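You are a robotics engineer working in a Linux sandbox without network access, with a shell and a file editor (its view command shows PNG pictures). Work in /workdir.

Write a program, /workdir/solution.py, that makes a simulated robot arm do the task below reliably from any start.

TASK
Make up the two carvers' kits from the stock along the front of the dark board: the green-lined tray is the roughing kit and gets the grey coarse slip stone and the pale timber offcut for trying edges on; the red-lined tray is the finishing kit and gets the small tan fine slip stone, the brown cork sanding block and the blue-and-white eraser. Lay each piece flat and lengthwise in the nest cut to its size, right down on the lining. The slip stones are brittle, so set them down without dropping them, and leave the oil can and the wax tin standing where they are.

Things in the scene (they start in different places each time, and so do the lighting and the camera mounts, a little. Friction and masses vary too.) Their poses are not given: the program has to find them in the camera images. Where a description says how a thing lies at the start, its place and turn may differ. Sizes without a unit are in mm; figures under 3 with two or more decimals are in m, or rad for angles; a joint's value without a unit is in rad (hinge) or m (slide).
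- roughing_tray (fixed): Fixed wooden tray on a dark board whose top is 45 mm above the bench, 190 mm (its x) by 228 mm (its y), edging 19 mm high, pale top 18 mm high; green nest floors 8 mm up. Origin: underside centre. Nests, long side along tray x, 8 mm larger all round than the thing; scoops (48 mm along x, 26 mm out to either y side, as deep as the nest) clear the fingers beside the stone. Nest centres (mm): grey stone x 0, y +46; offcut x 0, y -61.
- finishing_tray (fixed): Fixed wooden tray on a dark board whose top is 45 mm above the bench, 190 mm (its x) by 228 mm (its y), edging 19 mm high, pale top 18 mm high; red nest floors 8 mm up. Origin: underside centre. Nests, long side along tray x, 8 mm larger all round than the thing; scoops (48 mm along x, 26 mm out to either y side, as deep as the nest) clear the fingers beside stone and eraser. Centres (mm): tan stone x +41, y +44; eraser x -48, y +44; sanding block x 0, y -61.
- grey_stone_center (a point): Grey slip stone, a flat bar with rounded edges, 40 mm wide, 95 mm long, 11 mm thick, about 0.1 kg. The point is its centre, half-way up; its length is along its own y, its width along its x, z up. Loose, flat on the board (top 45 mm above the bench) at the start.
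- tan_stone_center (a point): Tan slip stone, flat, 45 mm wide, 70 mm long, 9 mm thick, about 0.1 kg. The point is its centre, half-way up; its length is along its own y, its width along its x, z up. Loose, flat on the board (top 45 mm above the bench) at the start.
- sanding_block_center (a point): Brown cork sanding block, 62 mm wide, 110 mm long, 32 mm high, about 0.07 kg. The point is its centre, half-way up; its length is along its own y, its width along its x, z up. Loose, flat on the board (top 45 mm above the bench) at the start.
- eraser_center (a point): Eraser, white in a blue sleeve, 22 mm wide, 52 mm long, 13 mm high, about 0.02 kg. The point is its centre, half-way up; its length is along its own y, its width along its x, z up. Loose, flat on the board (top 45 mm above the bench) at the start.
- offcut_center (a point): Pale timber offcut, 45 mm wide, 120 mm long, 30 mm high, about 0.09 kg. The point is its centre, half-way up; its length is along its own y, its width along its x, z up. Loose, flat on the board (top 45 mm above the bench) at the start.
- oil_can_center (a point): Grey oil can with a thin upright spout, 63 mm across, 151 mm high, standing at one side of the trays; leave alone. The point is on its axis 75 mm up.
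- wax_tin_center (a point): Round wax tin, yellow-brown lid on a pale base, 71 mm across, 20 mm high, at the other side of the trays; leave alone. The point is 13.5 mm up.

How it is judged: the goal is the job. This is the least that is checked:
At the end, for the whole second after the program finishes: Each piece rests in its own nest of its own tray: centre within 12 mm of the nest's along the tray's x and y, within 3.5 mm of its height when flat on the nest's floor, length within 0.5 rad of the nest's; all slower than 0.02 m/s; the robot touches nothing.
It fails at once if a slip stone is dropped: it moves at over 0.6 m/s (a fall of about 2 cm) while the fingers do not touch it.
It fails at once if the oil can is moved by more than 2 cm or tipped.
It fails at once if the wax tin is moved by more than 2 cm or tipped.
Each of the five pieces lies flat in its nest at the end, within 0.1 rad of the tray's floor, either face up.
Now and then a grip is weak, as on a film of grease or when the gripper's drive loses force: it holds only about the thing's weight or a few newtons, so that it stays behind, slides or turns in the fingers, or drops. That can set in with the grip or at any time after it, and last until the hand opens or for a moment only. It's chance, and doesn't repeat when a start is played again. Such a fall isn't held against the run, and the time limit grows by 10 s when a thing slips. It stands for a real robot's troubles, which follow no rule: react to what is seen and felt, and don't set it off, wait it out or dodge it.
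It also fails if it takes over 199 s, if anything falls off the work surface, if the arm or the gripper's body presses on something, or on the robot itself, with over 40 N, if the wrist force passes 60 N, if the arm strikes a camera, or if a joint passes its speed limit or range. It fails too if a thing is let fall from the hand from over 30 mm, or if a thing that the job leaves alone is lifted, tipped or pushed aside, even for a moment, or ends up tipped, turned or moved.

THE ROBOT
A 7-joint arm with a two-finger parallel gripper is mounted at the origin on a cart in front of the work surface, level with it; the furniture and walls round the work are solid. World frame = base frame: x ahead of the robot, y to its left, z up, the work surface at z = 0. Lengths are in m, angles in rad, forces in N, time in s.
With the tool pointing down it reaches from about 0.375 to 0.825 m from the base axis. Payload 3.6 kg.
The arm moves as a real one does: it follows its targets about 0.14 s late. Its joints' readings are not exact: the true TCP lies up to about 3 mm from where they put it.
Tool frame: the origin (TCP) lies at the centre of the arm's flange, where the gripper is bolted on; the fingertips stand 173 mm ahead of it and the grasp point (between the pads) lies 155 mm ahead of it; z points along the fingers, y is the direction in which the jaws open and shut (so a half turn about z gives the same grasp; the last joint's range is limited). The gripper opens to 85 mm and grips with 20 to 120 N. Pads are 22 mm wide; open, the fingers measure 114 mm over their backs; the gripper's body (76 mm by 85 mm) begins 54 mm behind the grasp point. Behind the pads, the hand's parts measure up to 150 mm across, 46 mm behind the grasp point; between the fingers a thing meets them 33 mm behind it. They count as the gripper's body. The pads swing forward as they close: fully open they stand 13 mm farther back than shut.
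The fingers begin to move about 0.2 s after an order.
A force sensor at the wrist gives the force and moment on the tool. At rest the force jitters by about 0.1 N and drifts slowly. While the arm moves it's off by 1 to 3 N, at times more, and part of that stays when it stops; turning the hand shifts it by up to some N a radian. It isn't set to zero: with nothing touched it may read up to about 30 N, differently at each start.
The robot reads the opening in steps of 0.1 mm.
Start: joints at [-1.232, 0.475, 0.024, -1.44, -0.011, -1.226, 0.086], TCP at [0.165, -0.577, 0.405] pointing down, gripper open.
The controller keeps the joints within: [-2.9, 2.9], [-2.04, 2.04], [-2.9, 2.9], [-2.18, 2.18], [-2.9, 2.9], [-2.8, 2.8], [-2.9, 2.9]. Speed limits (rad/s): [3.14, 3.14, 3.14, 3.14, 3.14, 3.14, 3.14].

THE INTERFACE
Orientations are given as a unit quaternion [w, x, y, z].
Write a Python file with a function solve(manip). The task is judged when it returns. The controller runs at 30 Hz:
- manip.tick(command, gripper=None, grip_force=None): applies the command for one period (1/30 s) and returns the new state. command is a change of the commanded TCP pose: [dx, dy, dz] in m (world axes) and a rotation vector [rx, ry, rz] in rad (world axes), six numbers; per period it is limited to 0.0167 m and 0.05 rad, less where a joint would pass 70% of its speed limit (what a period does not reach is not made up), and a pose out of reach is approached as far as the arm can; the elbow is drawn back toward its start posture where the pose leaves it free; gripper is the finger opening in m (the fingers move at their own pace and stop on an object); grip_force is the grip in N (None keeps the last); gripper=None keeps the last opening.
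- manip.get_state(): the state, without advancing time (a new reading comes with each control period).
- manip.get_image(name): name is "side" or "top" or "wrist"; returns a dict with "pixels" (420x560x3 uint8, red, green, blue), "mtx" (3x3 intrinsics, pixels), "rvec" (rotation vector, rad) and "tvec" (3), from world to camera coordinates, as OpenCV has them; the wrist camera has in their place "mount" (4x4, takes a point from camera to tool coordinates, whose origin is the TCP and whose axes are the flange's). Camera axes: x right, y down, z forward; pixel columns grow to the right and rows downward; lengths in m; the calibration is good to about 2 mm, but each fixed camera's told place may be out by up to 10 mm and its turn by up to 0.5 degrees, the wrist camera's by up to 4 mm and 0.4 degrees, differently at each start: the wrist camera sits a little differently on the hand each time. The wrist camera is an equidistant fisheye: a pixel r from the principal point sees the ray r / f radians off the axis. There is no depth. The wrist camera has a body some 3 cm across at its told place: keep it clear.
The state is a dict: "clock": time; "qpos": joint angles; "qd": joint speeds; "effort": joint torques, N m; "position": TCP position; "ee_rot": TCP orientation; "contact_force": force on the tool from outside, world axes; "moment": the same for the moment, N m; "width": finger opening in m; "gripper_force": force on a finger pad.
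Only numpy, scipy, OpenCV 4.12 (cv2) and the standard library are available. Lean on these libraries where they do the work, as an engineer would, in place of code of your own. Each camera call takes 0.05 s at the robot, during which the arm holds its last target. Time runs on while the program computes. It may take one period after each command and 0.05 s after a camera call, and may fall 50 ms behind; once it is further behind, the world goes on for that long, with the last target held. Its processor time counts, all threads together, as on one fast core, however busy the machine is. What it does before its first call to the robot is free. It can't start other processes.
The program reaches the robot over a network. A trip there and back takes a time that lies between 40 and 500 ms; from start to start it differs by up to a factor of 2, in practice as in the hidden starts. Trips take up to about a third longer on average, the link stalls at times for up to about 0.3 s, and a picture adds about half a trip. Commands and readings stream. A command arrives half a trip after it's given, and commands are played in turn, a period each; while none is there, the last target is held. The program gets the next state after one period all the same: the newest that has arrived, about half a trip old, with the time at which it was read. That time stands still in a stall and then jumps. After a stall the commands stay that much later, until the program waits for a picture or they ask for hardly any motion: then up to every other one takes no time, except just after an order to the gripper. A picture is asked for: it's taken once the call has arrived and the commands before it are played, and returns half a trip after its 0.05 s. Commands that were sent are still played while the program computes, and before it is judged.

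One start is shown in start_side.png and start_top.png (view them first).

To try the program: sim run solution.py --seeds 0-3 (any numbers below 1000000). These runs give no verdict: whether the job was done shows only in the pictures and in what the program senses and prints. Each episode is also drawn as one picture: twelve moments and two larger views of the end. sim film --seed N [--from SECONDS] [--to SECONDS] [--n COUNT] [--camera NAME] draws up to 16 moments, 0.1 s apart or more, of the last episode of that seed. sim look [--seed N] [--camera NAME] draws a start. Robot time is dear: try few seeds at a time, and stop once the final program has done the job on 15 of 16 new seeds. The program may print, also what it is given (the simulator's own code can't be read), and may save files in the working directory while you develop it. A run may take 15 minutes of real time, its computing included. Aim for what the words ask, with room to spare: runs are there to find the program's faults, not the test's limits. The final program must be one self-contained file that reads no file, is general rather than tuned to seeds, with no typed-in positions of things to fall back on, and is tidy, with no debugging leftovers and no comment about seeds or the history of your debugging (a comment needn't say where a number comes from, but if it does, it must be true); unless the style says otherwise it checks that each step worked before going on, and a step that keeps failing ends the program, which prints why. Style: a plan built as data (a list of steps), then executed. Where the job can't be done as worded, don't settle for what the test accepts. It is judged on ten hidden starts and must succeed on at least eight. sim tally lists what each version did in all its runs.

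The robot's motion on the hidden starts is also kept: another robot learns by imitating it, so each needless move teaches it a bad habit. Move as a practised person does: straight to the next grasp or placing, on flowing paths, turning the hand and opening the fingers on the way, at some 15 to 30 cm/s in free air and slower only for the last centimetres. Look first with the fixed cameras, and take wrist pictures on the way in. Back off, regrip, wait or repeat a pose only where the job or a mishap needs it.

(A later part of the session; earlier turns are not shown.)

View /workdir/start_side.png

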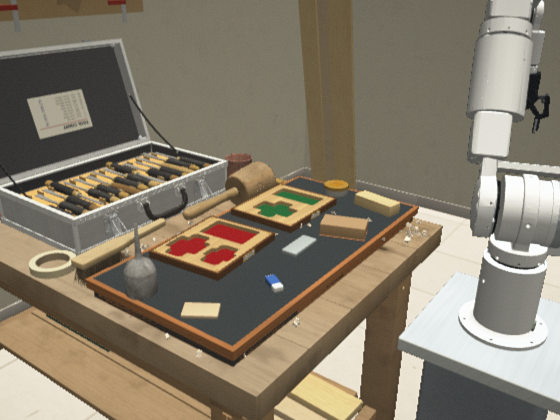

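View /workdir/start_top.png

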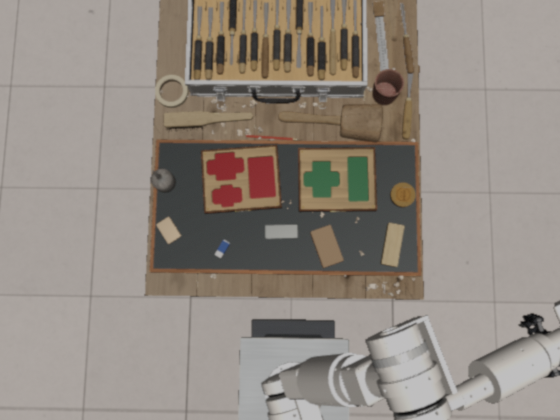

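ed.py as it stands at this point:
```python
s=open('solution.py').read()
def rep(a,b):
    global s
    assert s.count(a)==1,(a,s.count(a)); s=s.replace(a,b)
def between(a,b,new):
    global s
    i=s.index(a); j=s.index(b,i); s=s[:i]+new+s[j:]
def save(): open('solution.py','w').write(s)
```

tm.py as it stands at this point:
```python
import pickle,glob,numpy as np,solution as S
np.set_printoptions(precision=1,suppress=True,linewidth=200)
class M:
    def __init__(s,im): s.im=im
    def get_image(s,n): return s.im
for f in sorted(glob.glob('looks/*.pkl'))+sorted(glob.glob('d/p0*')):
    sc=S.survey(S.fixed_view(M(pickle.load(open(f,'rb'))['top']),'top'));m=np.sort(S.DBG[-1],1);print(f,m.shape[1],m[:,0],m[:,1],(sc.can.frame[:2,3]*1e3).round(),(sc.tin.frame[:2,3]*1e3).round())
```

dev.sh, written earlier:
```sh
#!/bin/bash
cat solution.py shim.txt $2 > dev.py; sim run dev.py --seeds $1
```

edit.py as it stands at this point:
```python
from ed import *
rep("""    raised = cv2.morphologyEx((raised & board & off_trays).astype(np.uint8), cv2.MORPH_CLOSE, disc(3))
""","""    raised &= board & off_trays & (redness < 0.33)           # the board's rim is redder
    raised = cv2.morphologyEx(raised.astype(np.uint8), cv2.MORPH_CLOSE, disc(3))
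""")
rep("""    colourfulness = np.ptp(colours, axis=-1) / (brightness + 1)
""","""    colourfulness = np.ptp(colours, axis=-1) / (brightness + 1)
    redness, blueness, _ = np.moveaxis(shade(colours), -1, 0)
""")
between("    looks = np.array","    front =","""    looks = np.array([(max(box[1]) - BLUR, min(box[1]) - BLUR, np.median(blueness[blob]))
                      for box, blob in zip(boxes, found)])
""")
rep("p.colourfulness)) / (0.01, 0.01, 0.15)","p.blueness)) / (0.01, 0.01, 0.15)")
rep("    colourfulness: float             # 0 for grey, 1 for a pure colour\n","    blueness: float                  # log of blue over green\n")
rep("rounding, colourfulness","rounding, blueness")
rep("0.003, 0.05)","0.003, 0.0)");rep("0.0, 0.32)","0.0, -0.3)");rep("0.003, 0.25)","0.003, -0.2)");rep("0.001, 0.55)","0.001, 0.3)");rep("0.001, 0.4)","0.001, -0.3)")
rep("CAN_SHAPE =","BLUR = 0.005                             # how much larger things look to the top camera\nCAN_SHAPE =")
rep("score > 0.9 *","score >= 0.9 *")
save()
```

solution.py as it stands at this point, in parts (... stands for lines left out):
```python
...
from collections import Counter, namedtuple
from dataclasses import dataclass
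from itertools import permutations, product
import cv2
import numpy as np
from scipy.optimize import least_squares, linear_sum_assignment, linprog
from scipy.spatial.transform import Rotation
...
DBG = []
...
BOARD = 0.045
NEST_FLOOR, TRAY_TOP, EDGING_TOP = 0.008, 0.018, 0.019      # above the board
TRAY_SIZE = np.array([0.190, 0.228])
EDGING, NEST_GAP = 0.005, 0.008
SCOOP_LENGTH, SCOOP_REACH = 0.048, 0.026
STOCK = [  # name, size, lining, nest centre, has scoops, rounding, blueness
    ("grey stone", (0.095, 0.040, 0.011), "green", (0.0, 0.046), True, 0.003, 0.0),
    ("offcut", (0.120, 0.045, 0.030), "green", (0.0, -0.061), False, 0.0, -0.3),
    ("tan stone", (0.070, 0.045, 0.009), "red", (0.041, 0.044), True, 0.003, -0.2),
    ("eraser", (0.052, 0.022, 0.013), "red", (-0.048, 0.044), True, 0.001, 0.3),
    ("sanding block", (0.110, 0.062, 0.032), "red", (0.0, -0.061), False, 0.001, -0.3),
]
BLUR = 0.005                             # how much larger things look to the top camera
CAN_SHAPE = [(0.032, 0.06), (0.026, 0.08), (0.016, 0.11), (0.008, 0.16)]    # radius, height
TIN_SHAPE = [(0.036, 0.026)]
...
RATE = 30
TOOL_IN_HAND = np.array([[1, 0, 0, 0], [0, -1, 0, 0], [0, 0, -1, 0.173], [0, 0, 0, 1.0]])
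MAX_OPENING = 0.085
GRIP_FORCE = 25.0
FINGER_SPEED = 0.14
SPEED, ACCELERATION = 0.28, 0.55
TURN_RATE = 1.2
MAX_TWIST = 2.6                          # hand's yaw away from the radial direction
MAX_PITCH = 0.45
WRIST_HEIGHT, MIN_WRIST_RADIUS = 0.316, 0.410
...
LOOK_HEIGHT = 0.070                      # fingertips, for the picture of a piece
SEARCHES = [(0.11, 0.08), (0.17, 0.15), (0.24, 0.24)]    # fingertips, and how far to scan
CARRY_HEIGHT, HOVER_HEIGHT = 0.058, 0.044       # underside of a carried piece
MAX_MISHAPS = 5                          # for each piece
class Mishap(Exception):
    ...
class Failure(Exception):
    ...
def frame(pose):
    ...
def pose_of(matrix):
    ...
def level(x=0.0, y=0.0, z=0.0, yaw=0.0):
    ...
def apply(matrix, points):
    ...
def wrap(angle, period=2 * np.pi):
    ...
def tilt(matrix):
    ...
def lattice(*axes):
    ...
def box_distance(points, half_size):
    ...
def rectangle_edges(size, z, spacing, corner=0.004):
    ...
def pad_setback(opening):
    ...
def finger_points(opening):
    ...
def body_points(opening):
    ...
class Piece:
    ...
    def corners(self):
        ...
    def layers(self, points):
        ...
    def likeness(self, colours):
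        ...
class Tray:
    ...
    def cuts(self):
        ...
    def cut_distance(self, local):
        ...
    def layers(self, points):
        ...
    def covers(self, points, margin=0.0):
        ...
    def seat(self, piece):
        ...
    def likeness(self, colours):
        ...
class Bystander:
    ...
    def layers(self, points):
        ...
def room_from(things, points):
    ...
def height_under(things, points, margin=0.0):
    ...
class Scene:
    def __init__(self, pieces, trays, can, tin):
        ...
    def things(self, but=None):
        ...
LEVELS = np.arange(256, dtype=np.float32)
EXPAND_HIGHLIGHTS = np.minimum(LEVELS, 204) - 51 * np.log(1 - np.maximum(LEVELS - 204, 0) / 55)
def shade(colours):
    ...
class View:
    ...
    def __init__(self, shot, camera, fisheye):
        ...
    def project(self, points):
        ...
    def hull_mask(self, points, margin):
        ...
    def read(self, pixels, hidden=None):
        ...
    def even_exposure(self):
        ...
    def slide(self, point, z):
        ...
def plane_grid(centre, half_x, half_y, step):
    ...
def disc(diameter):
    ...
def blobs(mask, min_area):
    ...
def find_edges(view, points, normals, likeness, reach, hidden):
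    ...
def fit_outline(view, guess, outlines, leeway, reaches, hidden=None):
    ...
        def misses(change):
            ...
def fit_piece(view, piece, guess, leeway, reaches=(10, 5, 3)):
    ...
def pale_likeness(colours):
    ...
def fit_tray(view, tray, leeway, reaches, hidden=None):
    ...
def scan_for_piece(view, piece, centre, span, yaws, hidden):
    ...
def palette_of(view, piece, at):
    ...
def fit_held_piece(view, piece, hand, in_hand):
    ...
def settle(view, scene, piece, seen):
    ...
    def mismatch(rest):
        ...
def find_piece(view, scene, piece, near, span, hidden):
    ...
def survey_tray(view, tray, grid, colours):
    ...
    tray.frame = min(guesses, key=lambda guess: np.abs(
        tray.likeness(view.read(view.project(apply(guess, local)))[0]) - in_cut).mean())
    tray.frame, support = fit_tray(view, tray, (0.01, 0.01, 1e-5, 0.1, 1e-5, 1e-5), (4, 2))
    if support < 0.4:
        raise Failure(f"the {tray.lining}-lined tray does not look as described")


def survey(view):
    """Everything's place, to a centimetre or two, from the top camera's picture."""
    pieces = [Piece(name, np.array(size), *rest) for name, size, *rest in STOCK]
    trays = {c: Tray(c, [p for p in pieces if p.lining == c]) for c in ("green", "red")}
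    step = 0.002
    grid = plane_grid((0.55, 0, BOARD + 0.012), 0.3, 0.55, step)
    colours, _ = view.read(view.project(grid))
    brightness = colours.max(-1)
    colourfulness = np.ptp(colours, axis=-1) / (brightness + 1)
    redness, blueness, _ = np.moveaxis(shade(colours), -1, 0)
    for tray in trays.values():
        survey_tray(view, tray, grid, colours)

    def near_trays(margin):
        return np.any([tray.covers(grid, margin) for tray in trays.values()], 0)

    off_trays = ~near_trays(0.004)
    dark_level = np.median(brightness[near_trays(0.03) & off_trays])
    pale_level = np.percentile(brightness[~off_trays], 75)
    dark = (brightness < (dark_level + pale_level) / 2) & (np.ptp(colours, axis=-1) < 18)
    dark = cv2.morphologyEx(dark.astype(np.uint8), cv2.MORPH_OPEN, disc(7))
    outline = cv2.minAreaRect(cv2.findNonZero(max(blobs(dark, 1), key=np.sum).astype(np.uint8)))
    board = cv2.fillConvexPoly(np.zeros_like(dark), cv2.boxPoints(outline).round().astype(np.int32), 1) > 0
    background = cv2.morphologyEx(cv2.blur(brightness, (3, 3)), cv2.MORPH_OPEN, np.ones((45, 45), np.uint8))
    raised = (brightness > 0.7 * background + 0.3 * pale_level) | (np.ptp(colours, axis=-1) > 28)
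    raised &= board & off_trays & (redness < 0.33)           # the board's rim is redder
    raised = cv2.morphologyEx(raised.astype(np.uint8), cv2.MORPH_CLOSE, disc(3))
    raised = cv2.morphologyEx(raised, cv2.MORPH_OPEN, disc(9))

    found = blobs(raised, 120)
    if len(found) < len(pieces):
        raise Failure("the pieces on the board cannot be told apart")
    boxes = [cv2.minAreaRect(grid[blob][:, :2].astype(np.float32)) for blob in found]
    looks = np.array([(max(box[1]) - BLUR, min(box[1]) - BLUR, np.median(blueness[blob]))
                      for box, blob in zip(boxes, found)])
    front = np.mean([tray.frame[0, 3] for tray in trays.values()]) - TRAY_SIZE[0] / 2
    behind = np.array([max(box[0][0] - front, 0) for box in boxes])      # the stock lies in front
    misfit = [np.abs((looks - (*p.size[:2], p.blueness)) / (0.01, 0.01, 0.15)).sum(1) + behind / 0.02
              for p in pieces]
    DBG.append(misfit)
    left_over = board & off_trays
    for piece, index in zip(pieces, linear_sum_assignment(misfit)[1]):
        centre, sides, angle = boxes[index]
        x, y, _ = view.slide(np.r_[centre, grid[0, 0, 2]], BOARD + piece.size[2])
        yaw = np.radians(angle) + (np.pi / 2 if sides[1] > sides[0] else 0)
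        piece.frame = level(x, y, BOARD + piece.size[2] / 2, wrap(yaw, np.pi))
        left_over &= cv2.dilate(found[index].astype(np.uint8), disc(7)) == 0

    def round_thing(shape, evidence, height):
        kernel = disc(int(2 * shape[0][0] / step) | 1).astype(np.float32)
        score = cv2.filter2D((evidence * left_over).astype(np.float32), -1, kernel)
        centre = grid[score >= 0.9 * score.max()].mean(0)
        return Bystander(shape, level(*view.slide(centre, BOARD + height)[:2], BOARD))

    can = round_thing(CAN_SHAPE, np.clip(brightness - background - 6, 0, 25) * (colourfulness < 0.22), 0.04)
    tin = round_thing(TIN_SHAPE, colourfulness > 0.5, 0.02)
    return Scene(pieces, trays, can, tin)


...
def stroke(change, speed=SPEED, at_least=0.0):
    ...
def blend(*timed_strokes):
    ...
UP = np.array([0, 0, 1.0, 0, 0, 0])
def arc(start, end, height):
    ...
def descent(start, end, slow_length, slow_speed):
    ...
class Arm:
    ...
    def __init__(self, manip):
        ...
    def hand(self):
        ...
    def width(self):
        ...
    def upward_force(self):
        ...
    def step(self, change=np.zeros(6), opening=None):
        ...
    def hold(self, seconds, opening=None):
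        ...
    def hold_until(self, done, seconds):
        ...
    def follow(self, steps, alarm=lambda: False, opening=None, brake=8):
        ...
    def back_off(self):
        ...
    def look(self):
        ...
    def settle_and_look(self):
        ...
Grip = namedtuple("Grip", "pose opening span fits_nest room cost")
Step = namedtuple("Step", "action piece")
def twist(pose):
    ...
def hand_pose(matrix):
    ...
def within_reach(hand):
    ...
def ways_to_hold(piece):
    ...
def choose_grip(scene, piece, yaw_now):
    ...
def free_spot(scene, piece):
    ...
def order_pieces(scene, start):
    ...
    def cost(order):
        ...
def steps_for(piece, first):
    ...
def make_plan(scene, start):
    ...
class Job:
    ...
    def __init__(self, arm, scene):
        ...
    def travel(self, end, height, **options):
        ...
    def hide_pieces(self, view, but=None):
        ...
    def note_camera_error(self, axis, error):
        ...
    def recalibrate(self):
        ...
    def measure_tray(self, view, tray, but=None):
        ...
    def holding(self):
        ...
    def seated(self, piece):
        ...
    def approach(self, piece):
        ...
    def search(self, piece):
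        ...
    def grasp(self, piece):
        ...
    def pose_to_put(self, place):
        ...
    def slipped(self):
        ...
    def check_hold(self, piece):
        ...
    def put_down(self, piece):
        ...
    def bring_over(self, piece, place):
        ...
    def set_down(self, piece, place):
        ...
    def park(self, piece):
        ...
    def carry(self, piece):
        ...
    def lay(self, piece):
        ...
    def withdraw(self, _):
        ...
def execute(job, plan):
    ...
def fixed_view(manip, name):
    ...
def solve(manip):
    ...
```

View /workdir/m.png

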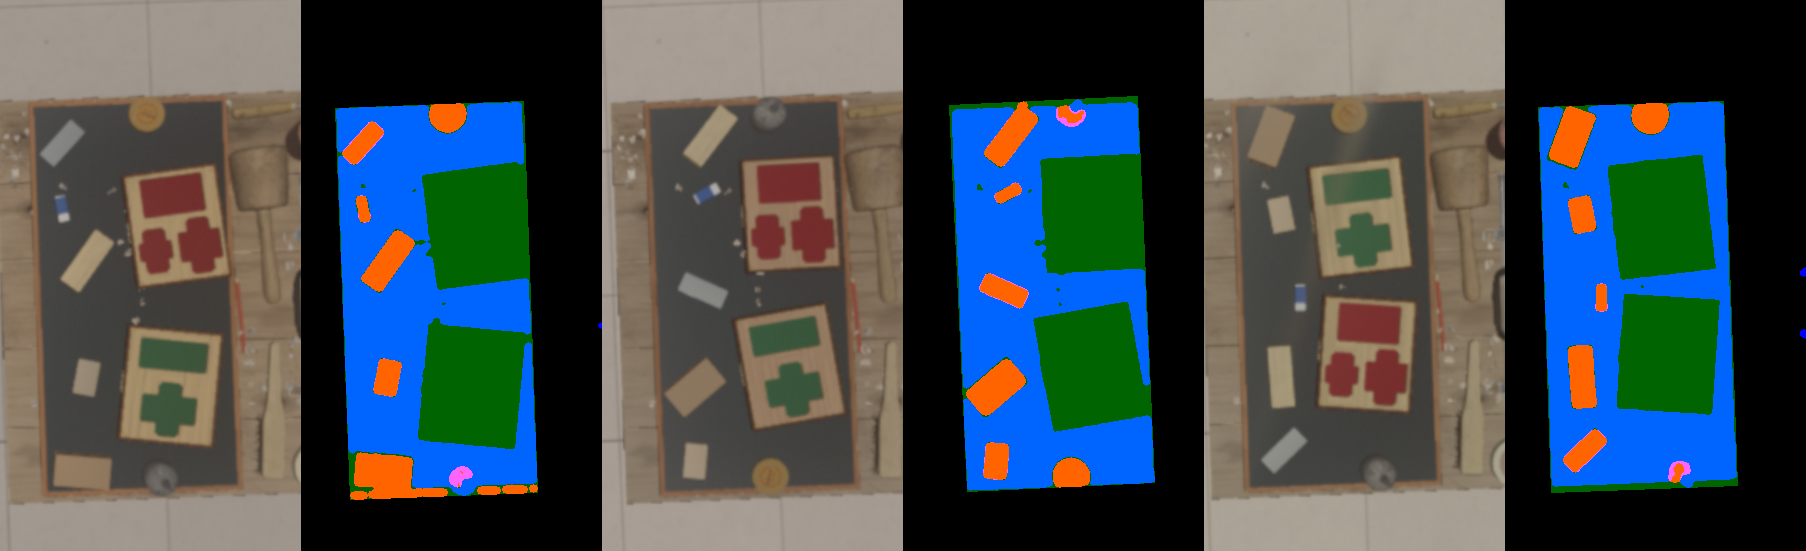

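```bash
cd /workdir; cat > edit.py <<'E'
from ed import *
rep("""    raised &= board & off_trays & (redness < 0.33)           # the board's rim is redder
""","""    raised &= board & off_trays
""")
rep("""    redness, blueness, _ = np.moveaxis(shade(colours), -1, 0)
""","""    blueness = shade(colours)[..., 1]
""")
between("    dark = cv2.morphologyEx(dark","    background =","""    board = board_mask(dark)
""")
rep("def survey(view):",'''def board_mask(dark):
    """The rectangle that the dark pixels fill, less whatever sticks out over its rim."""
    dark = max(blobs(cv2.morphologyEx(dark.astype(np.uint8), cv2.MORPH_OPEN, disc(5)), 1), key=np.sum)
    angle = np.radians(cv2.minAreaRect(cv2.findNonZero(dark.astype(np.uint8)))[2])
    rows, columns = np.indices(dark.shape)
    inside = np.ones(dark.shape, bool)
    for direction in (angle, angle + np.pi / 2):
        line = (columns * np.cos(direction) + rows * np.sin(direction) + sum(dark.shape)).astype(int)
        counts = np.bincount(line[dark])
        filled = np.flatnonzero(counts > 0.25 * counts.max())
        inside &= (line >= filled[0]) & (line <= filled[-1])
    return inside


def survey(view):''')
save()
E
python3 edit.py; python3 tm.py | tr -d '[]' | awk '{m=0;for(i=3;i<8;i++) if($i>m)m=$i; if(m>1.3||$14*$16>0||$1~/138/)print}'; ./dev.sh 6-8 drop.txt > log2.txt;  grep -v -E "inhand|tray sup" log2.txt | cut -c1-200
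```

```text
looks/138.pkl 7 1.2 0.8 0.8 1.  0.8 4.  3.5 4.2 6.7 3.4 566. 395.  543. -319.
looks/154.pkl 7 0.4 1.2 0.6 0.7 1.5 4.1 3.9 4.3 6.6 3.2  554. -312. 572. 400.
looks/168.pkl 6 0.8 1.4 0.5 0.6 0.8 3.9 2.8 4.2 6.9 3.7  575. -324. 589. 403.
looks/179.pkl 7 1.4 0.5 0.6 0.9 0.3 4.3 2.8 3.9 6.8 3.1 597. 394.  567. -309.
d/p0_3.pkl 6 1.4 0.6 1.3 0.8 0.8 3.9 2.9 4.3 6.1 3.3 556. 376.  595. -334.
seed 6: ran (104.56 s, 0.97 s of it while the program computed)
  peaks (forces smoothed over 0.04 s; joint_speed as a share of its limit): {'wrist_N': 25.75, 'joint_speed': 0.39}
  printed:
    DBG approach grey stone sup 1.00 seen [ 0.4745 -0.3015  0.0498 -0.1274  0.     -0.    ] d [-0.0035  0.0024 -0.0007] cost 0.46 op 0.064 pal [-0.0151 -0.0004  5.2467 -0.0144 -0.0005  5.2697 -0.0157 
    DBG grasp w 0.0391 gf 26.4 F -0.6 err [-0.0001  0.0005 -0.0004 -0.0002  0.0005  0.0008] cost 0.11 room 0.0184
    INJECT grey stone 7.4417
    grey stone, carry: it slipped from the fingers
    DBG t 8.5667 [ 0.5857  0.1601  0.1121 -0.0022 -0.003   0.0033]
    DBG find score 0.82 [0.9583 0.9444 0.9444 0.9306] [ 0.573   0.1076  0.0651 -0.0155  0.0882 -0.0319]
    DBG settle [(array([0.0685, 0.    , 0.    ]), 0.0082), (array([0.0685, 0.    , 0.    ]), 0.0082), (array([ 0.0642,  0.1179, -0.0078]), 0.0028), (array([0.0685, 0.    , 0.    ]), 0.0082)]
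    DBG found [ 0.5728  0.1075  0.0643 -0.0199  0.1179 -0.0084] laid False
    DBG grasp w 0.0391 gf 27.3 F 4.0 err [ 0.0005  0.0004 -0.     -0.0001 -0.0005  0.0002] cost 2.28 room 0.0548
    DBG carry moved [ 0.0002 -0.     -0.0001] tilt 0.017 w 0.0391
    DBG set F 3.2
    DBG lay sup 1.00 [ 0.0016  0.0002 -0.0004 -0.0152  0.0101 -0.0003] t 19.9
    DBG approach offcut sup 1.00 seen [0.4007 0.3347 0.0597 1.5368 0.     0.    ] d [ 0.0063 -0.0006 -0.0003] cost 1.04 op 0.069 pal [ 0.1566 -0.3315  5.0413  0.1637 -0.3416  5.0117  0.1514 -0.3223  5
    DBG grasp w 0.0444 gf 26.7 F -0.5 err [-0.0001  0.0003 -0.0004 -0.0002  0.0001  0.0005] cost 0.58 room 0.0703
    INJECT offcut 25.8917
    offcut, carry: it slipped from the fingers
    DBG t 27.0667 [ 0.5404  0.1949  0.1212  0.5294 -0.0025  0.0005]
    DBG find score 0.47 [0.4667 0.4833 0.55   0.5   ] [ 0.4961  0.2286  0.0833  0.8795 -0.0919  0.1959]
    DBG settle [(array([ 0.0763, -0.0847, -0.0968]), 0.0142), (array([ 0.0764, -0.0864, -0.1009]), 0.014), (array([ 0.0753, -0.0733, -0.0838]), 0.0156), (array([ 0.0766, -0.0893, -0.1021]), 0.0136)]
    DBG found [ 0.4961  0.2286  0.0833  0.8795 -0.0919  0.1959] laid False
    DBG grasp w 0.0447 gf 23.3 F 25.3 err [-0.0022  0.0012  0.0004  0.0029  0.0034  0.0035] cost 0.59 room 0.2639
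    offcut, carry: it slipped from the fingers
    DBG t 35.4167 [ 0.4985  0.2289  0.085   0.8907 -0.0933  0.195 ]
    DBG find score 0.52 [0.907  0.9186 0.9302 0.7907] [ 0.4826  0.2389  0.0771  0.9709 -0.0737 -0.0958]
    DBG settle [(array([ 0.0752, -0.0694, -0.0926]), 0.0022), (array([ 0.0754, -0.07  , -0.0981]), 0.002), (array([ 0.0744, -0.0604, -0.0805]), 0.0038), (array([ 0.0756, -0.0717, -0.1005]), 0.0018)]
    DBG found [ 0.4821  0.2391  0.0755  0.9731 -0.0715 -0.1007] laid False
    DBG grasp w 0.0444 gf 28.3 F 2.8 err [-0.0004 -0.0002 -0.0019  0.0001  0.0006  0.0003] cost 0.46 room 0.1333
    DBG carry moved [-0.0006 -0.0002 -0.0037] tilt 0.022 w 0.0441
    offcut: it has shifted in the fingers, allowing for that
    DBG set F 18.2
    DBG lay sup 1.00 [-0.0001 -0.0002  0.0012 -0.0062  0.0056  0.0008] t 47.1
    DBG approach tan stone sup 1.00 seen [ 0.4174  0.1753  0.0481  1.1658  0.     -0.    ] d [-0.0029 -0.0014 -0.0014] cost 0.82 op 0.069 pal [ 0.172  -0.2099  5.2651  0.1717 -0.2084  5.3225  0.1735 -
    DBG grasp w 0.0441 gf 26.2 F -1.1 err [-0.0005 -0.0002 -0.0007 -0.0005  0.0008  0.0007] cost 0.47 room 0.0474
    INJECT tan stone 53.1417
    tan stone, carry: it slipped from the fingers
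    DBG t 54.575 [ 0.5884  0.0062  0.1097  0.2319 -0.003   0.0001]
    DBG find score 0.71 [0.9898 0.9898 0.9898 0.9898] [ 0.6048 -0.0102  0.0638  0.216   0.0723 -0.0414]
    DBG settle [(array([0.0675, 0.    , 0.    ]), 0.0072), (array([0.0675, 0.    , 0.    ]), 0.0072), (array([0.0664, 0.1607, 0.1472]), 0.01), (array([0.0675, 0.    , 0.    ]), 0.0072)]
    DBG found [ 0.6052 -0.01    0.0675  0.2139 -0.     -0.    ] laid False
    DBG grasp w 0.0441 gf 27.1 F 4.9 err [-0.     -0.0001 -0.0002 -0.0001  0.0002 -0.0002] cost 0.17 room 0.0601
    DBG carry moved [0.0004 0.     0.0005] tilt 0.017 w 0.0441
    DBG set F 5.1
    DBG lay sup 1.00 [-0.      0.0001 -0.0006  0.0016  0.0134  0.0011] t 65.3
    DBG approach eraser sup 1.00 seen [ 0.4296  0.0273  0.0492 -0.7653 -0.      0.    ] d [-0.0001  0.002  -0.0023] cost 0.59 op 0.046 pal [-0.445   0.518   4.6938  0.0252  0.0004  5.5239]
    DBG grasp w 0.0207 gf 25.6 F 5.5 err [ 0.0001 -0.0003 -0.0003 -0.0006  0.      0.0002] cost 0.36 room 0.0361
    INJECT eraser 70.3083
    eraser, carry: it slipped from the fingers
    DBG t 71.375 [ 0.4754  0.0051  0.1098 -0.4283  0.0012  0.0001]
    DBG find score 0.81 [0.9872 0.9872 0.9487 0.9487] [ 0.4338  0.0188  0.0492  2.405  -0.0118  0.0269]
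    DBG settle [(array([0.0515, 0.    , 0.    ]), 0.0029), (array([0.0515, 0.    , 0.    ]), 0.0029), (array([0.0515, 0.    , 0.    ]), 0.0029), (array([0.0515, 0.    , 0.    ]), 0.0029)]
    DBG found [ 0.4349  0.0186  0.0515  2.4058  0.     -0.    ] laid False
    DBG grasp w 0.0207 gf 25.4 F 3.9 err [ 0.0005 -0.0007 -0.0002 -0.0004 -0.001   0.0004] cost 0.56 room 0.0302
    DBG carry moved [-0.0018  0.0004 -0.0032] tilt 0.062 w 0.0207
    eraser: it has shifted in the fingers, allowing for that
    DBG set F 0.1
    DBG lay sup 0.82 [ 0.0015 -0.0011 -0.0006  0.0105  0.0673 -0.001 ] t 81.1
    DBG approach sanding block sup 1.00 seen [ 0.4091 -0.1153  0.0608 -1.3543  0.     -0.    ] d [-0.0006  0.001  -0.0002] cost 0.97 op 0.085 pal [ 0.2442 -0.33    4.977   0.243  -0.3347  4.9752  0.24
    DBG grasp w 0.0620 gf 30.5 F 9.7 err [ 0.0002 -0.0018 -0.0001 -0.0029 -0.0014  0.0011] cost 0.57 room 0.0400
    INJECT sanding block 86.625
    sanding block, carry: it slipped from the fingers
    DBG t 87.7417 [ 0.5055 -0.1264  0.1196 -0.6246  0.0008 -0.0005]
    DBG find score 0.82 [0.9894 0.9894 0.9894 0.6593] [ 0.4687 -0.1224  0.0741  2.2385  0.1413 -0.1861]
    DBG settle [(array([ 0.0744,  0.149 , -0.1764]), 0.0011), (array([ 0.0748,  0.152 , -0.1827]), 0.0014), (array([ 0.0733,  0.1352, -0.1625]), 0.002), (array([ 0.0751,  0.1565, -0.1862]), 0.0019)]
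    DBG found [ 0.4688 -0.1225  0.0745  2.2423  0.1497 -0.1758] laid False
    DBG grasp w 0.0624 gf 4.2 F -0.0 err [ 0.0002 -0.0002 -0.0004  0.0014 -0.0003 -0.0003] cost 0.64 room 0.0598
    sanding block: the grip feels weak, gripping again
    DBG grasp w 0.0620 gf 27.7 F 5.6 err [ 0.0003 -0.0003 -0.0002  0.0012 -0.0006 -0.0001] cost 0.64 room 0.0598
    DBG carry moved [-0.      0.0001 -0.0003] tilt 0.001 w 0.0620
    DBG set F 3.6
    DBG lay sup 1.00 [-0.0001  0.0001 -0.0004 -0.0001  0.007  -0.0009] t 102.2
    Both kits are made up.
    /workdir/d/r_008_670.pkl
seed 7: ran (85.53 s, 0.95 s of it while the program computed)
  peaks (forces smoothed over 0.04 s; joint_speed as a share of its limit): {'wrist_N': 7.05, 'joint_speed': 0.38}
  printed:
    DBG approach eraser sup 0.99 seen [ 0.4247 -0.2697  0.0467  1.305   0.      0.    ] d [-0.0014 -0.0005 -0.0048] cost 0.95 op 0.046 pal [-0.4595  0.5037  4.3502  0.0134 -0.0166  5.1306]
    DBG grasp w 0.0207 gf 25.6 F 3.6 err [-0.0012 -0.0005 -0.0008 -0.0019  0.0004 -0.0017] cost 0.76 room 0.0458
    INJECT eraser 6.7833
    eraser, carry: it slipped from the fingers
    DBG t 7.8667 [ 0.5432 -0.0986  0.11    3.0039  0.0031  0.0023]
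    DBG find score 0.53 [0.9615 0.9615 0.9744 0.9615] [ 0.5299 -0.1235  0.0726  3.0353 -0.1417 -0.1069]
    DBG settle [(array([ 0.07  , -0.022 ,  0.0031]), 0.007), (array([ 0.0701, -0.0222,  0.    ]), 0.0069), (array([0.0695, 0.    , 0.    ]), 0.0081), (array([ 0.0701, -0.0239,  0.006 ]), 0.0069)]
    DBG found [ 0.5302 -0.1242  0.0701  3.04   -0.0239  0.0059] laid False
    DBG grasp w 0.0207 gf 26.3 F 1.3 err [-0.0015 -0.0004 -0.001  -0.0013  0.0023 -0.0008] cost 0.08 room 0.0481
    DBG carry moved [-0.0007 -0.0001  0.    ] tilt 0.056 w 0.0207
    DBG set F 7.0
    DBG lay sup 0.90 [ 0.0014 -0.0011  0.0066  0.0101 -0.0277  0.007 ] t 18.4
    eraser, lay: it does not seem to lie in its nest
    DBG t 18.4 [ 0.5525 -0.0869  0.0661  0.0222 -0.0277  0.007 ]
    DBG find score 0.53 [0.9744 0.9744 0.9744 0.9744] [ 0.5503 -0.0865  0.0613  0.0309  0.0985  0.0023]
    DBG settle [(array([0.0595, 0.    , 0.    ]), 0.0044), (array([0.0595, 0.    , 0.    ]), 0.0044), (array([0.0595, 0.    , 0.    ]), 0.0044), (array([0.0595, 0.    , 0.    ]), 0.0044)]
    DBG found [ 0.5507 -0.0863  0.0595  0.0228  0.      0.    ] laid True
    DBG approach grey stone sup 1.00 seen [ 0.4514  0.3394  0.0498  0.1797  0.     -0.    ] d [ 0.0018  0.0007 -0.0007] cost 0.17 op 0.064 pal [-0.0195 -0.0272  5.2741 -0.0204 -0.0292  5.3026 -0.0208 
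    DBG grasp w 0.0393 gf 26.1 F 5.6 err [-0.0008 -0.0006 -0.0005 -0.0004  0.0007 -0.0003] cost 0.12 room 0.0295
    INJECT grey stone 26.4333
    grey stone, carry: it slipped from the fingers
    DBG t 27.525 [ 0.6046  0.2123  0.1101  0.0263 -0.004   0.0014]
    DBG find score 0.98 [1. 1. 1. 1.] [0.6256 0.1881 0.0557 0.0149 0.071  0.0849]
    DBG settle [(array([0.0585, 0.    , 0.    ]), 0.0079), (array([0.0585, 0.    , 0.    ]), 0.0079), (array([0.0585, 0.    , 0.    ]), 0.0079), (array([ 0.0635,  0.    , -0.2527]), 0.018)]
    DBG found [0.6256 0.188  0.0585 0.0157 0.     0.    ] laid True
    DBG approach offcut sup 0.97 seen [0.3893 0.2237 0.0621 1.4279 0.     0.    ] d [ 0.0002 -0.0008  0.0021] cost 0.99 op 0.069 pal [ 0.1533 -0.3585  5.071   0.146  -0.3483  5.101   0.1401 -0.3379  5
    DBG grasp w 0.0444 gf 26.6 F -0.8 err [-0.0004 -0.0004 -0.0006 -0.001   0.0012  0.0012] cost 0.56 room 0.0902
    INJECT offcut 35.325
    offcut, carry: it slipped from the fingers
    DBG t 36.4083 [ 0.5955  0.1088  0.1193  0.2051 -0.0037  0.0006]
    DBG find score 0.65 [0.9855 1.     1.     1.    ] [0.556  0.1306 0.0742 0.4657 0.0084 0.0938]
    DBG settle [(array([0.079, 0.   , 0.   ]), 0.0074), (array([0.079, 0.   , 0.   ]), 0.0074), (array([ 0.0784, -0.016 , -0.0071]), 0.0079), (array([0.079, 0.   , 0.   ]), 0.0074)]
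    DBG found [0.558  0.128  0.079  0.4642 0.     0.    ] laid False
    DBG grasp w 0.0444 gf 26.3 F 3.6 err [ 0.0009  0.0001 -0.0002 -0.0007 -0.0026 -0.0006] cost 0.31 room 0.1582
    DBG carry moved [ 0.0001 -0.0002  0.0001] tilt 0.007 w 0.0444
    DBG set F 2.7
    DBG lay sup 1.00 [ 0.0001 -0.0002  0.0005 -0.0005  0.0055  0.0009] t 47.6
    DBG approach tan stone sup 1.00 seen [ 0.4405  0.0778  0.0469  1.4903  0.     -0.    ] d [-0.0028 -0.0022 -0.0026] cost 1.08 op 0.069 pal [ 0.1674 -0.2498  5.311   0.1548 -0.2511  5.3194  0.1645 -
    DBG grasp w 0.0441 gf 25.9 F -0.8 err [ 0.0004  0.     -0.0008 -0.001  -0.0004 -0.0013] cost 0.64 room 0.0406
    INJECT tan stone 53.3
    tan stone, carry: it slipped from the fingers
    DBG t 54.3667 [ 0.5599 -0.0143  0.1092  0.6115  0.0001  0.0018]
    DBG find score 0.82 [1. 1. 1. 1.] [ 0.5289  0.0106  0.067   0.8384  0.0325 -0.0068]
    DBG settle [(array([0.0685, 0.    , 0.    ]), 0.0028), (array([0.0685, 0.    , 0.    ]), 0.0028), (array([0.0675, 0.    , 0.    ]), 0.0018), (array([0.0685, 0.    , 0.    ]), 0.0028)]
    DBG found [ 0.529   0.0104  0.0675  0.8269  0.     -0.    ] laid False
    DBG grasp w 0.0441 gf 26.2 F 2.6 err [ 0.0002 -0.0001 -0.0006 -0.0009 -0.0014 -0.0014] cost 0.61 room 0.0534
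    DBG carry moved [ 0.0001 -0.0001 -0.0005] tilt 0.018 w 0.0441
    DBG set F 2.0
    DBG lay sup 1.00 [-0.0004 -0.0001 -0.0004  0.0004  0.0036 -0.0034] t 66.3
    DBG approach sanding block sup 1.00 seen [ 0.4131 -0.1434  0.061   0.919   0.     -0.    ] d [-0.0004  0.0021 -0.    ] cost 0.72 op 0.085 pal [ 0.2315 -0.347   4.9054  0.2309 -0.3524  4.9034  0.22
    DBG grasp w 0.0620 gf 29.6 F 0.8 err [-0.001   0.0003 -0.0012 -0.      0.0013  0.0018] cost 0.46 room 0.0508
    INJECT sanding block 71.5417
    sanding block, carry: it slipped from the fingers
    DBG t 72.875 [ 0.577  -0.1799  0.119   0.1556 -0.0067 -0.0022]
    DBG find score 0.76 [1. 1. 1. 1.] [ 0.5681 -0.1886  0.0802  0.246   0.0077  0.0178]
    DBG settle [(array([0.0791, 0.0094, 0.0153]), 0.0013), (array([0.0791, 0.0102, 0.0169]), 0.0012), (array([0.0753, 0.1013, 0.0233]), 0.0103), (array([0.0792, 0.0118, 0.0198]), 0.0013)]
    DBG found [ 0.5678 -0.1885  0.0791  0.2477  0.0102  0.0169] laid False
    DBG grasp w 0.0620 gf 28.9 F 4.8 err [-0.0001 -0.     -0.0005  0.      0.0006  0.0001] cost 0.23 room 0.2073
    DBG carry moved [ 0.0001  0.     -0.    ] tilt 0.004 w 0.0620
    DBG set F 8.1
    DBG lay sup 1.00 [-0.0001  0.0001 -0.0004  0.0005  0.0086  0.0001] t 83.3
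    Both kits are made up.
    /workdir/d/r_007_669.pkl
seed 8: ran (100.37 s, 1.73 s of it while the program computed)
  peaks (forces smoothed over 0.04 s; joint_speed as a share of its limit): {'wrist_N': 54.63, 'joint_speed': 0.45}
  printed:
    DBG approach grey stone sup 1.00 seen [ 0.4516 -0.2906  0.0477  0.8236  0.     -0.    ] d [-0.0032  0.0048 -0.0028] cost 1.10 op 0.064 pal [ 0.0102 -0.0779  5.2973  0.0129 -0.0743  5.3122  0.0113 
    DBG grasp w 0.0391 gf 26.2 F 0.5 err [ 0.0026  0.0024 -0.0001  0.0054 -0.0019 -0.0019] cost 0.47 room 0.0298
    INJECT grey stone 7.0667
    grey stone, carry: it slipped from the fingers
    DBG t 8.15 [ 0.5864 -0.0905  0.1097  0.0788 -0.0034 -0.0002]
    DBG find score 0.90 [1. 1. 1. 1.] [ 0.6019 -0.0664  0.0577  0.0587  0.0267 -0.0531]
    DBG settle [(array([0.0585, 0.    , 0.    ]), 0.0031), (array([0.0635, 0.    , 0.2527]), 0.0133), (array([0.0585, 0.    , 0.    ]), 0.0031), (array([ 0.0638, -0.0284,  0.1999]), 0.0139)]
    DBG found [ 0.6019 -0.0665  0.0585  0.0534  0.     -0.    ] laid False
    DBG grasp w 0.0393 gf 26.1 F 4.3 err [ 0.0009  0.0006 -0.0001  0.0014 -0.0007 -0.0005] cost 0.25 room 0.0046
    DBG carry moved [-0.      0.0001  0.0004] tilt 0.012 w 0.0391
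    DBG set F 1.1
    DBG lay sup 1.00 [ 0.0005  0.0005 -0.0006  0.0018  0.0117 -0.0017] t 18.3
    DBG approach eraser sup 1.00 seen [ 0.4569 -0.0213  0.0499 -0.7499 -0.      0.    ] d [ 0.0012  0.0018 -0.0016] cost 0.58 op 0.046 pal [-0.5113  0.5264  4.7714 -0.041   0.0203  5.5927]
    DBG grasp w 0.0207 gf 25.8 F 6.7 err [ 0.0008 -0.0005 -0.0003 -0.0011 -0.0006  0.001 ] cost 0.35 room 0.0185
    INJECT eraser 23.35
    eraser, carry: it slipped from the fingers
    DBG t 24.325 [ 0.5266  0.1477  0.11   -0.2316 -0.0008  0.0002]
    DBG find score 0.51 [0.9833 0.9833 0.9667 0.9667] [ 0.5056  0.091   0.072   2.7557 -0.2091  0.0268]
    DBG settle [(array([ 0.0756, -0.235 ,  0.0239]), 0.0043), (array([ 0.0759, -0.2391,  0.05  ]), 0.005), (array([ 0.0618,  0.3645, -0.1431]), 0.0269), (array([ 0.0763, -0.2469,  0.0667]), 0.0057)]
    DBG found [ 0.507   0.0914  0.0753  2.7507 -0.2349  0.025 ] laid False
    DBG grasp w 0.0207 gf 26.0 F 2.2 err [ 0.0003  0.0002 -0.0007  0.001   0.0006 -0.0004] cost 0.35 room 0.0108
    DBG carry moved [-0.0019  0.0003 -0.0032] tilt 0.074 w 0.0207
    eraser: it has shifted in the fingers, allowing for that
    DBG set F 0.6
    DBG lay sup 0.88 [ 0.0012 -0.001  -0.002   0.0255  0.0595 -0.0024] t 35.7
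    DBG approach tan stone sup 1.00 seen [ 0.423   0.3613  0.047   1.0961  0.     -0.    ] d [ 0.0011 -0.0056 -0.0025] cost 0.68 op 0.069 pal [ 0.1778 -0.2952  5.2246  0.1802 -0.2907  5.2649  0.177  -
    DBG grasp w 0.0441 gf 25.9 F -1.5 err [ 0.0001  0.0005 -0.0007  0.0005 -0.0009 -0.0001] cost 0.38 room 0.0613
    INJECT tan stone 41.3
    tan stone, carry: it slipped from the fingers
    DBG t 42.575 [ 0.6277  0.2435  0.1096  0.1475 -0.0091  0.0023]
    DBG find score 0.72 [1.     1.     1.     0.9898] [0.6202 0.2479 0.0652 0.4023 0.2193 0.1403]
    DBG settle [(array([0.0668, 0.1674, 0.1554]), 0.0038), (array([0.0675, 0.1748, 0.1748]), 0.0046), (array([0.0661, 0.1549, 0.1437]), 0.0033), (array([0.0677, 0.0803, 0.0871]), 0.0085)]
    DBG found [0.6202 0.2478 0.0661 0.3902 0.1566 0.1419] laid False
    DBG grasp w 0.0441 gf 29.4 F 1.7 err [ 0.0002  0.0001 -0.0003 -0.0013 -0.     -0.0004] cost 0.21 room 0.0055
    DBG carry moved [-0.0002 -0.      0.0004] tilt 0.025 w 0.0441
    DBG set F 3.5
    DBG lay sup 1.00 [-0.0004  0.0003 -0.0012  0.0017  0.0045  0.0005] t 53.7
    DBG approach offcut sup 1.00 seen [ 0.4489  0.1435  0.062  -1.352   0.      0.    ] d [-0.0002  0.0038  0.002 ] cost 1.06 op 0.069 pal [ 0.1071 -0.314   5.2909  0.1069 -0.3309  5.2563  0.1054 -0.2
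    DBG grasp w 0.0444 gf 29.1 F 14.2 err [ 0.0004  0.0003 -0.0012  0.0012 -0.001  -0.0007] cost 0.65 room 0.0175
    INJECT offcut 59.925
    offcut, carry: it slipped from the fingers
    DBG t 61.175 [ 0.5807 -0.1481  0.1191 -0.1862 -0.0051 -0.0029]
    DBG find score 0.83 [1.     1.     1.     0.9875] [ 0.5937 -0.1824  0.0687 -0.021   0.0203 -0.0132]
    DBG settle [(array([0.068, 0.   , 0.   ]), 0.0022), (array([0.068, 0.   , 0.   ]), 0.0022), (array([0.068, 0.   , 0.   ]), 0.0022), (array([ 0.073 ,  0.    , -0.2241]), 0.0106)]
    DBG found [ 0.5938 -0.1821  0.068  -0.0232  0.      0.    ] laid True
    DBG approach sanding block sup 1.00 seen [ 0.4055 -0.1437  0.0608  0.1254  0.     -0.    ] d [ 0.     -0.0004 -0.0002] cost 0.15 op 0.085 pal [ 0.1783 -0.3114  5.0509  0.178  -0.3226  5.0469]
    DBG grasp w 0.0620 gf 28.5 F 7.2 err [-0.0003 -0.0004 -0.0005 -0.0003 -0.0015 -0.0012] cost 0.10 room 0.0817
    INJECT sanding block 68.625
    sanding block, carry: it slipped from the fingers
    DBG t 69.9833 [ 0.5961  0.0961  0.1185  0.0318 -0.0042  0.0015]
    DBG find score 0.36 [0.1    0.1333 0.082  0.0952] [ 0.5704  0.0026  0.0694  0.7296 -0.0557 -0.0639]
    DBG find score 0.44 [0.5507 0.5571 0.5571 0.5571] [ 0.5764  0.0024  0.0869  0.0971 -0.1252 -0.1476]
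    DBG settle [(array([ 0.0782,  0.0595, -0.4823]), 0.0302), (array([ 0.0791,  0.0613, -0.5125]), 0.0304), (array([ 0.0762,  0.0515, -0.424 ]), 0.0297), (array([0.08, 0.  , 0.  ]), 0.0185)]
    DBG found [ 0.5764  0.0024  0.0869  0.0971 -0.1252 -0.1476] laid False
    DBG grasp w 0.0359 gf 23.3 F 19.6 err [-0.0003  0.0115 -0.0009  0.0092 -0.0013  0.0079] cost 0.05 room 0.1905
    sanding block, grasp: the fingers did not close on it
    DBG t 78.7667 [ 0.5764  0.0024  0.0869  0.0971 -0.1252 -0.1476]
    DBG find score 0.50 [0.49 0.43 0.41 0.56] [ 0.5736 -0.0032  0.0972 -0.0437 -0.0826  0.0364]
    DBG settle [(array([ 0.0785,  0.    , -0.6244]), 0.0454), (array([0.08, 0.  , 0.  ]), 0.0229), (array([ 0.0764,  0.    , -0.5402]), 0.0446), (array([0.08, 0.  , 0.  ]), 0.0229)]
    DBG found [ 0.5736 -0.0032  0.0972 -0.0437 -0.0826  0.0364] laid False
    DBG grasp w 0.0319 gf 25.9 F 42.4 err [ 0.0017  0.0155 -0.0007  0.0141 -0.0023  0.0142] cost 0.07 room 0.2270
    sanding block, grasp: the fingers did not close on it
    DBG t 85.3333 [ 0.5736 -0.0032  0.0972 -0.0437 -0.0826  0.0364]
    DBG find score 0.48 [0.5  0.49 0.51 0.48] [ 0.5624  0.0048  0.0721  0.0524  0.2853 -0.2956]
    DBG find score 0.48 [0.52 0.52 0.56 0.49] [ 0.5704  0.0002  0.0894  0.0064  0.1584 -0.5019]
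    DBG settle [(array([ 0.0799, -0.0012,  0.0292]), 0.036), (array([0.08, 0.  , 0.  ]), 0.035), (array([ 0.0788,  0.0222, -0.587 ]), 0.021), (array([0.08, 0.  , 0.  ]), 0.035)]
    DBG found [ 0.5704  0.0002  0.0894  0.0064  0.1584 -0.5019] laid False
    DBG grasp w 0.0448 gf 27.3 F 28.9 err [ 0.0002  0.0129 -0.0035  0.0151 -0.0004  0.0153] cost 0.03 room 0.0303
    sanding block, grasp: the fingers did not close on it
    DBG t 93.575 [ 0.5704  0.0002  0.0894  0.0064  0.1584 -0.5019]
    DBG find score 0.49 [0.47 0.44 0.46 0.49] [ 0.5721 -0.0017  0.0925 -0.0312 -0.0299  0.0243]
    DBG find score 0.49 [0.52 0.53 0.49 0.49] [ 0.5604  0.003   0.0658  0.0398  0.3002 -0.4048]
    DBG find score 0.49 [0.53 0.59 0.59 0.55] [ 0.5691  0.0153  0.0783 -0.0018  0.1453  0.7213]
    DBG settle [(array([0.061, 0.   , 0.   ]), 0.0496), (array([0.061, 0.   , 0.   ]), 0.0496), (array([0.061, 0.   , 0.   ]), 0.0496), (array([0.061, 0.   , 0.   ]), 0.0496)]
    DBG found [ 0.5691  0.0153  0.0783 -0.0018  0.1453  0.7213] laid False
    Stopped: there is no room for the hand at the sanding block
    /workdir/d/r_009_671.pkl
seed 6 drawn, picture: /workdir/pics/film_17_6.png
seed 7 drawn, picture: /workdir/pics/film_17_7.png
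seed 8 drawn, picture: /workdir/pics/film_17_8.png
3 run
```

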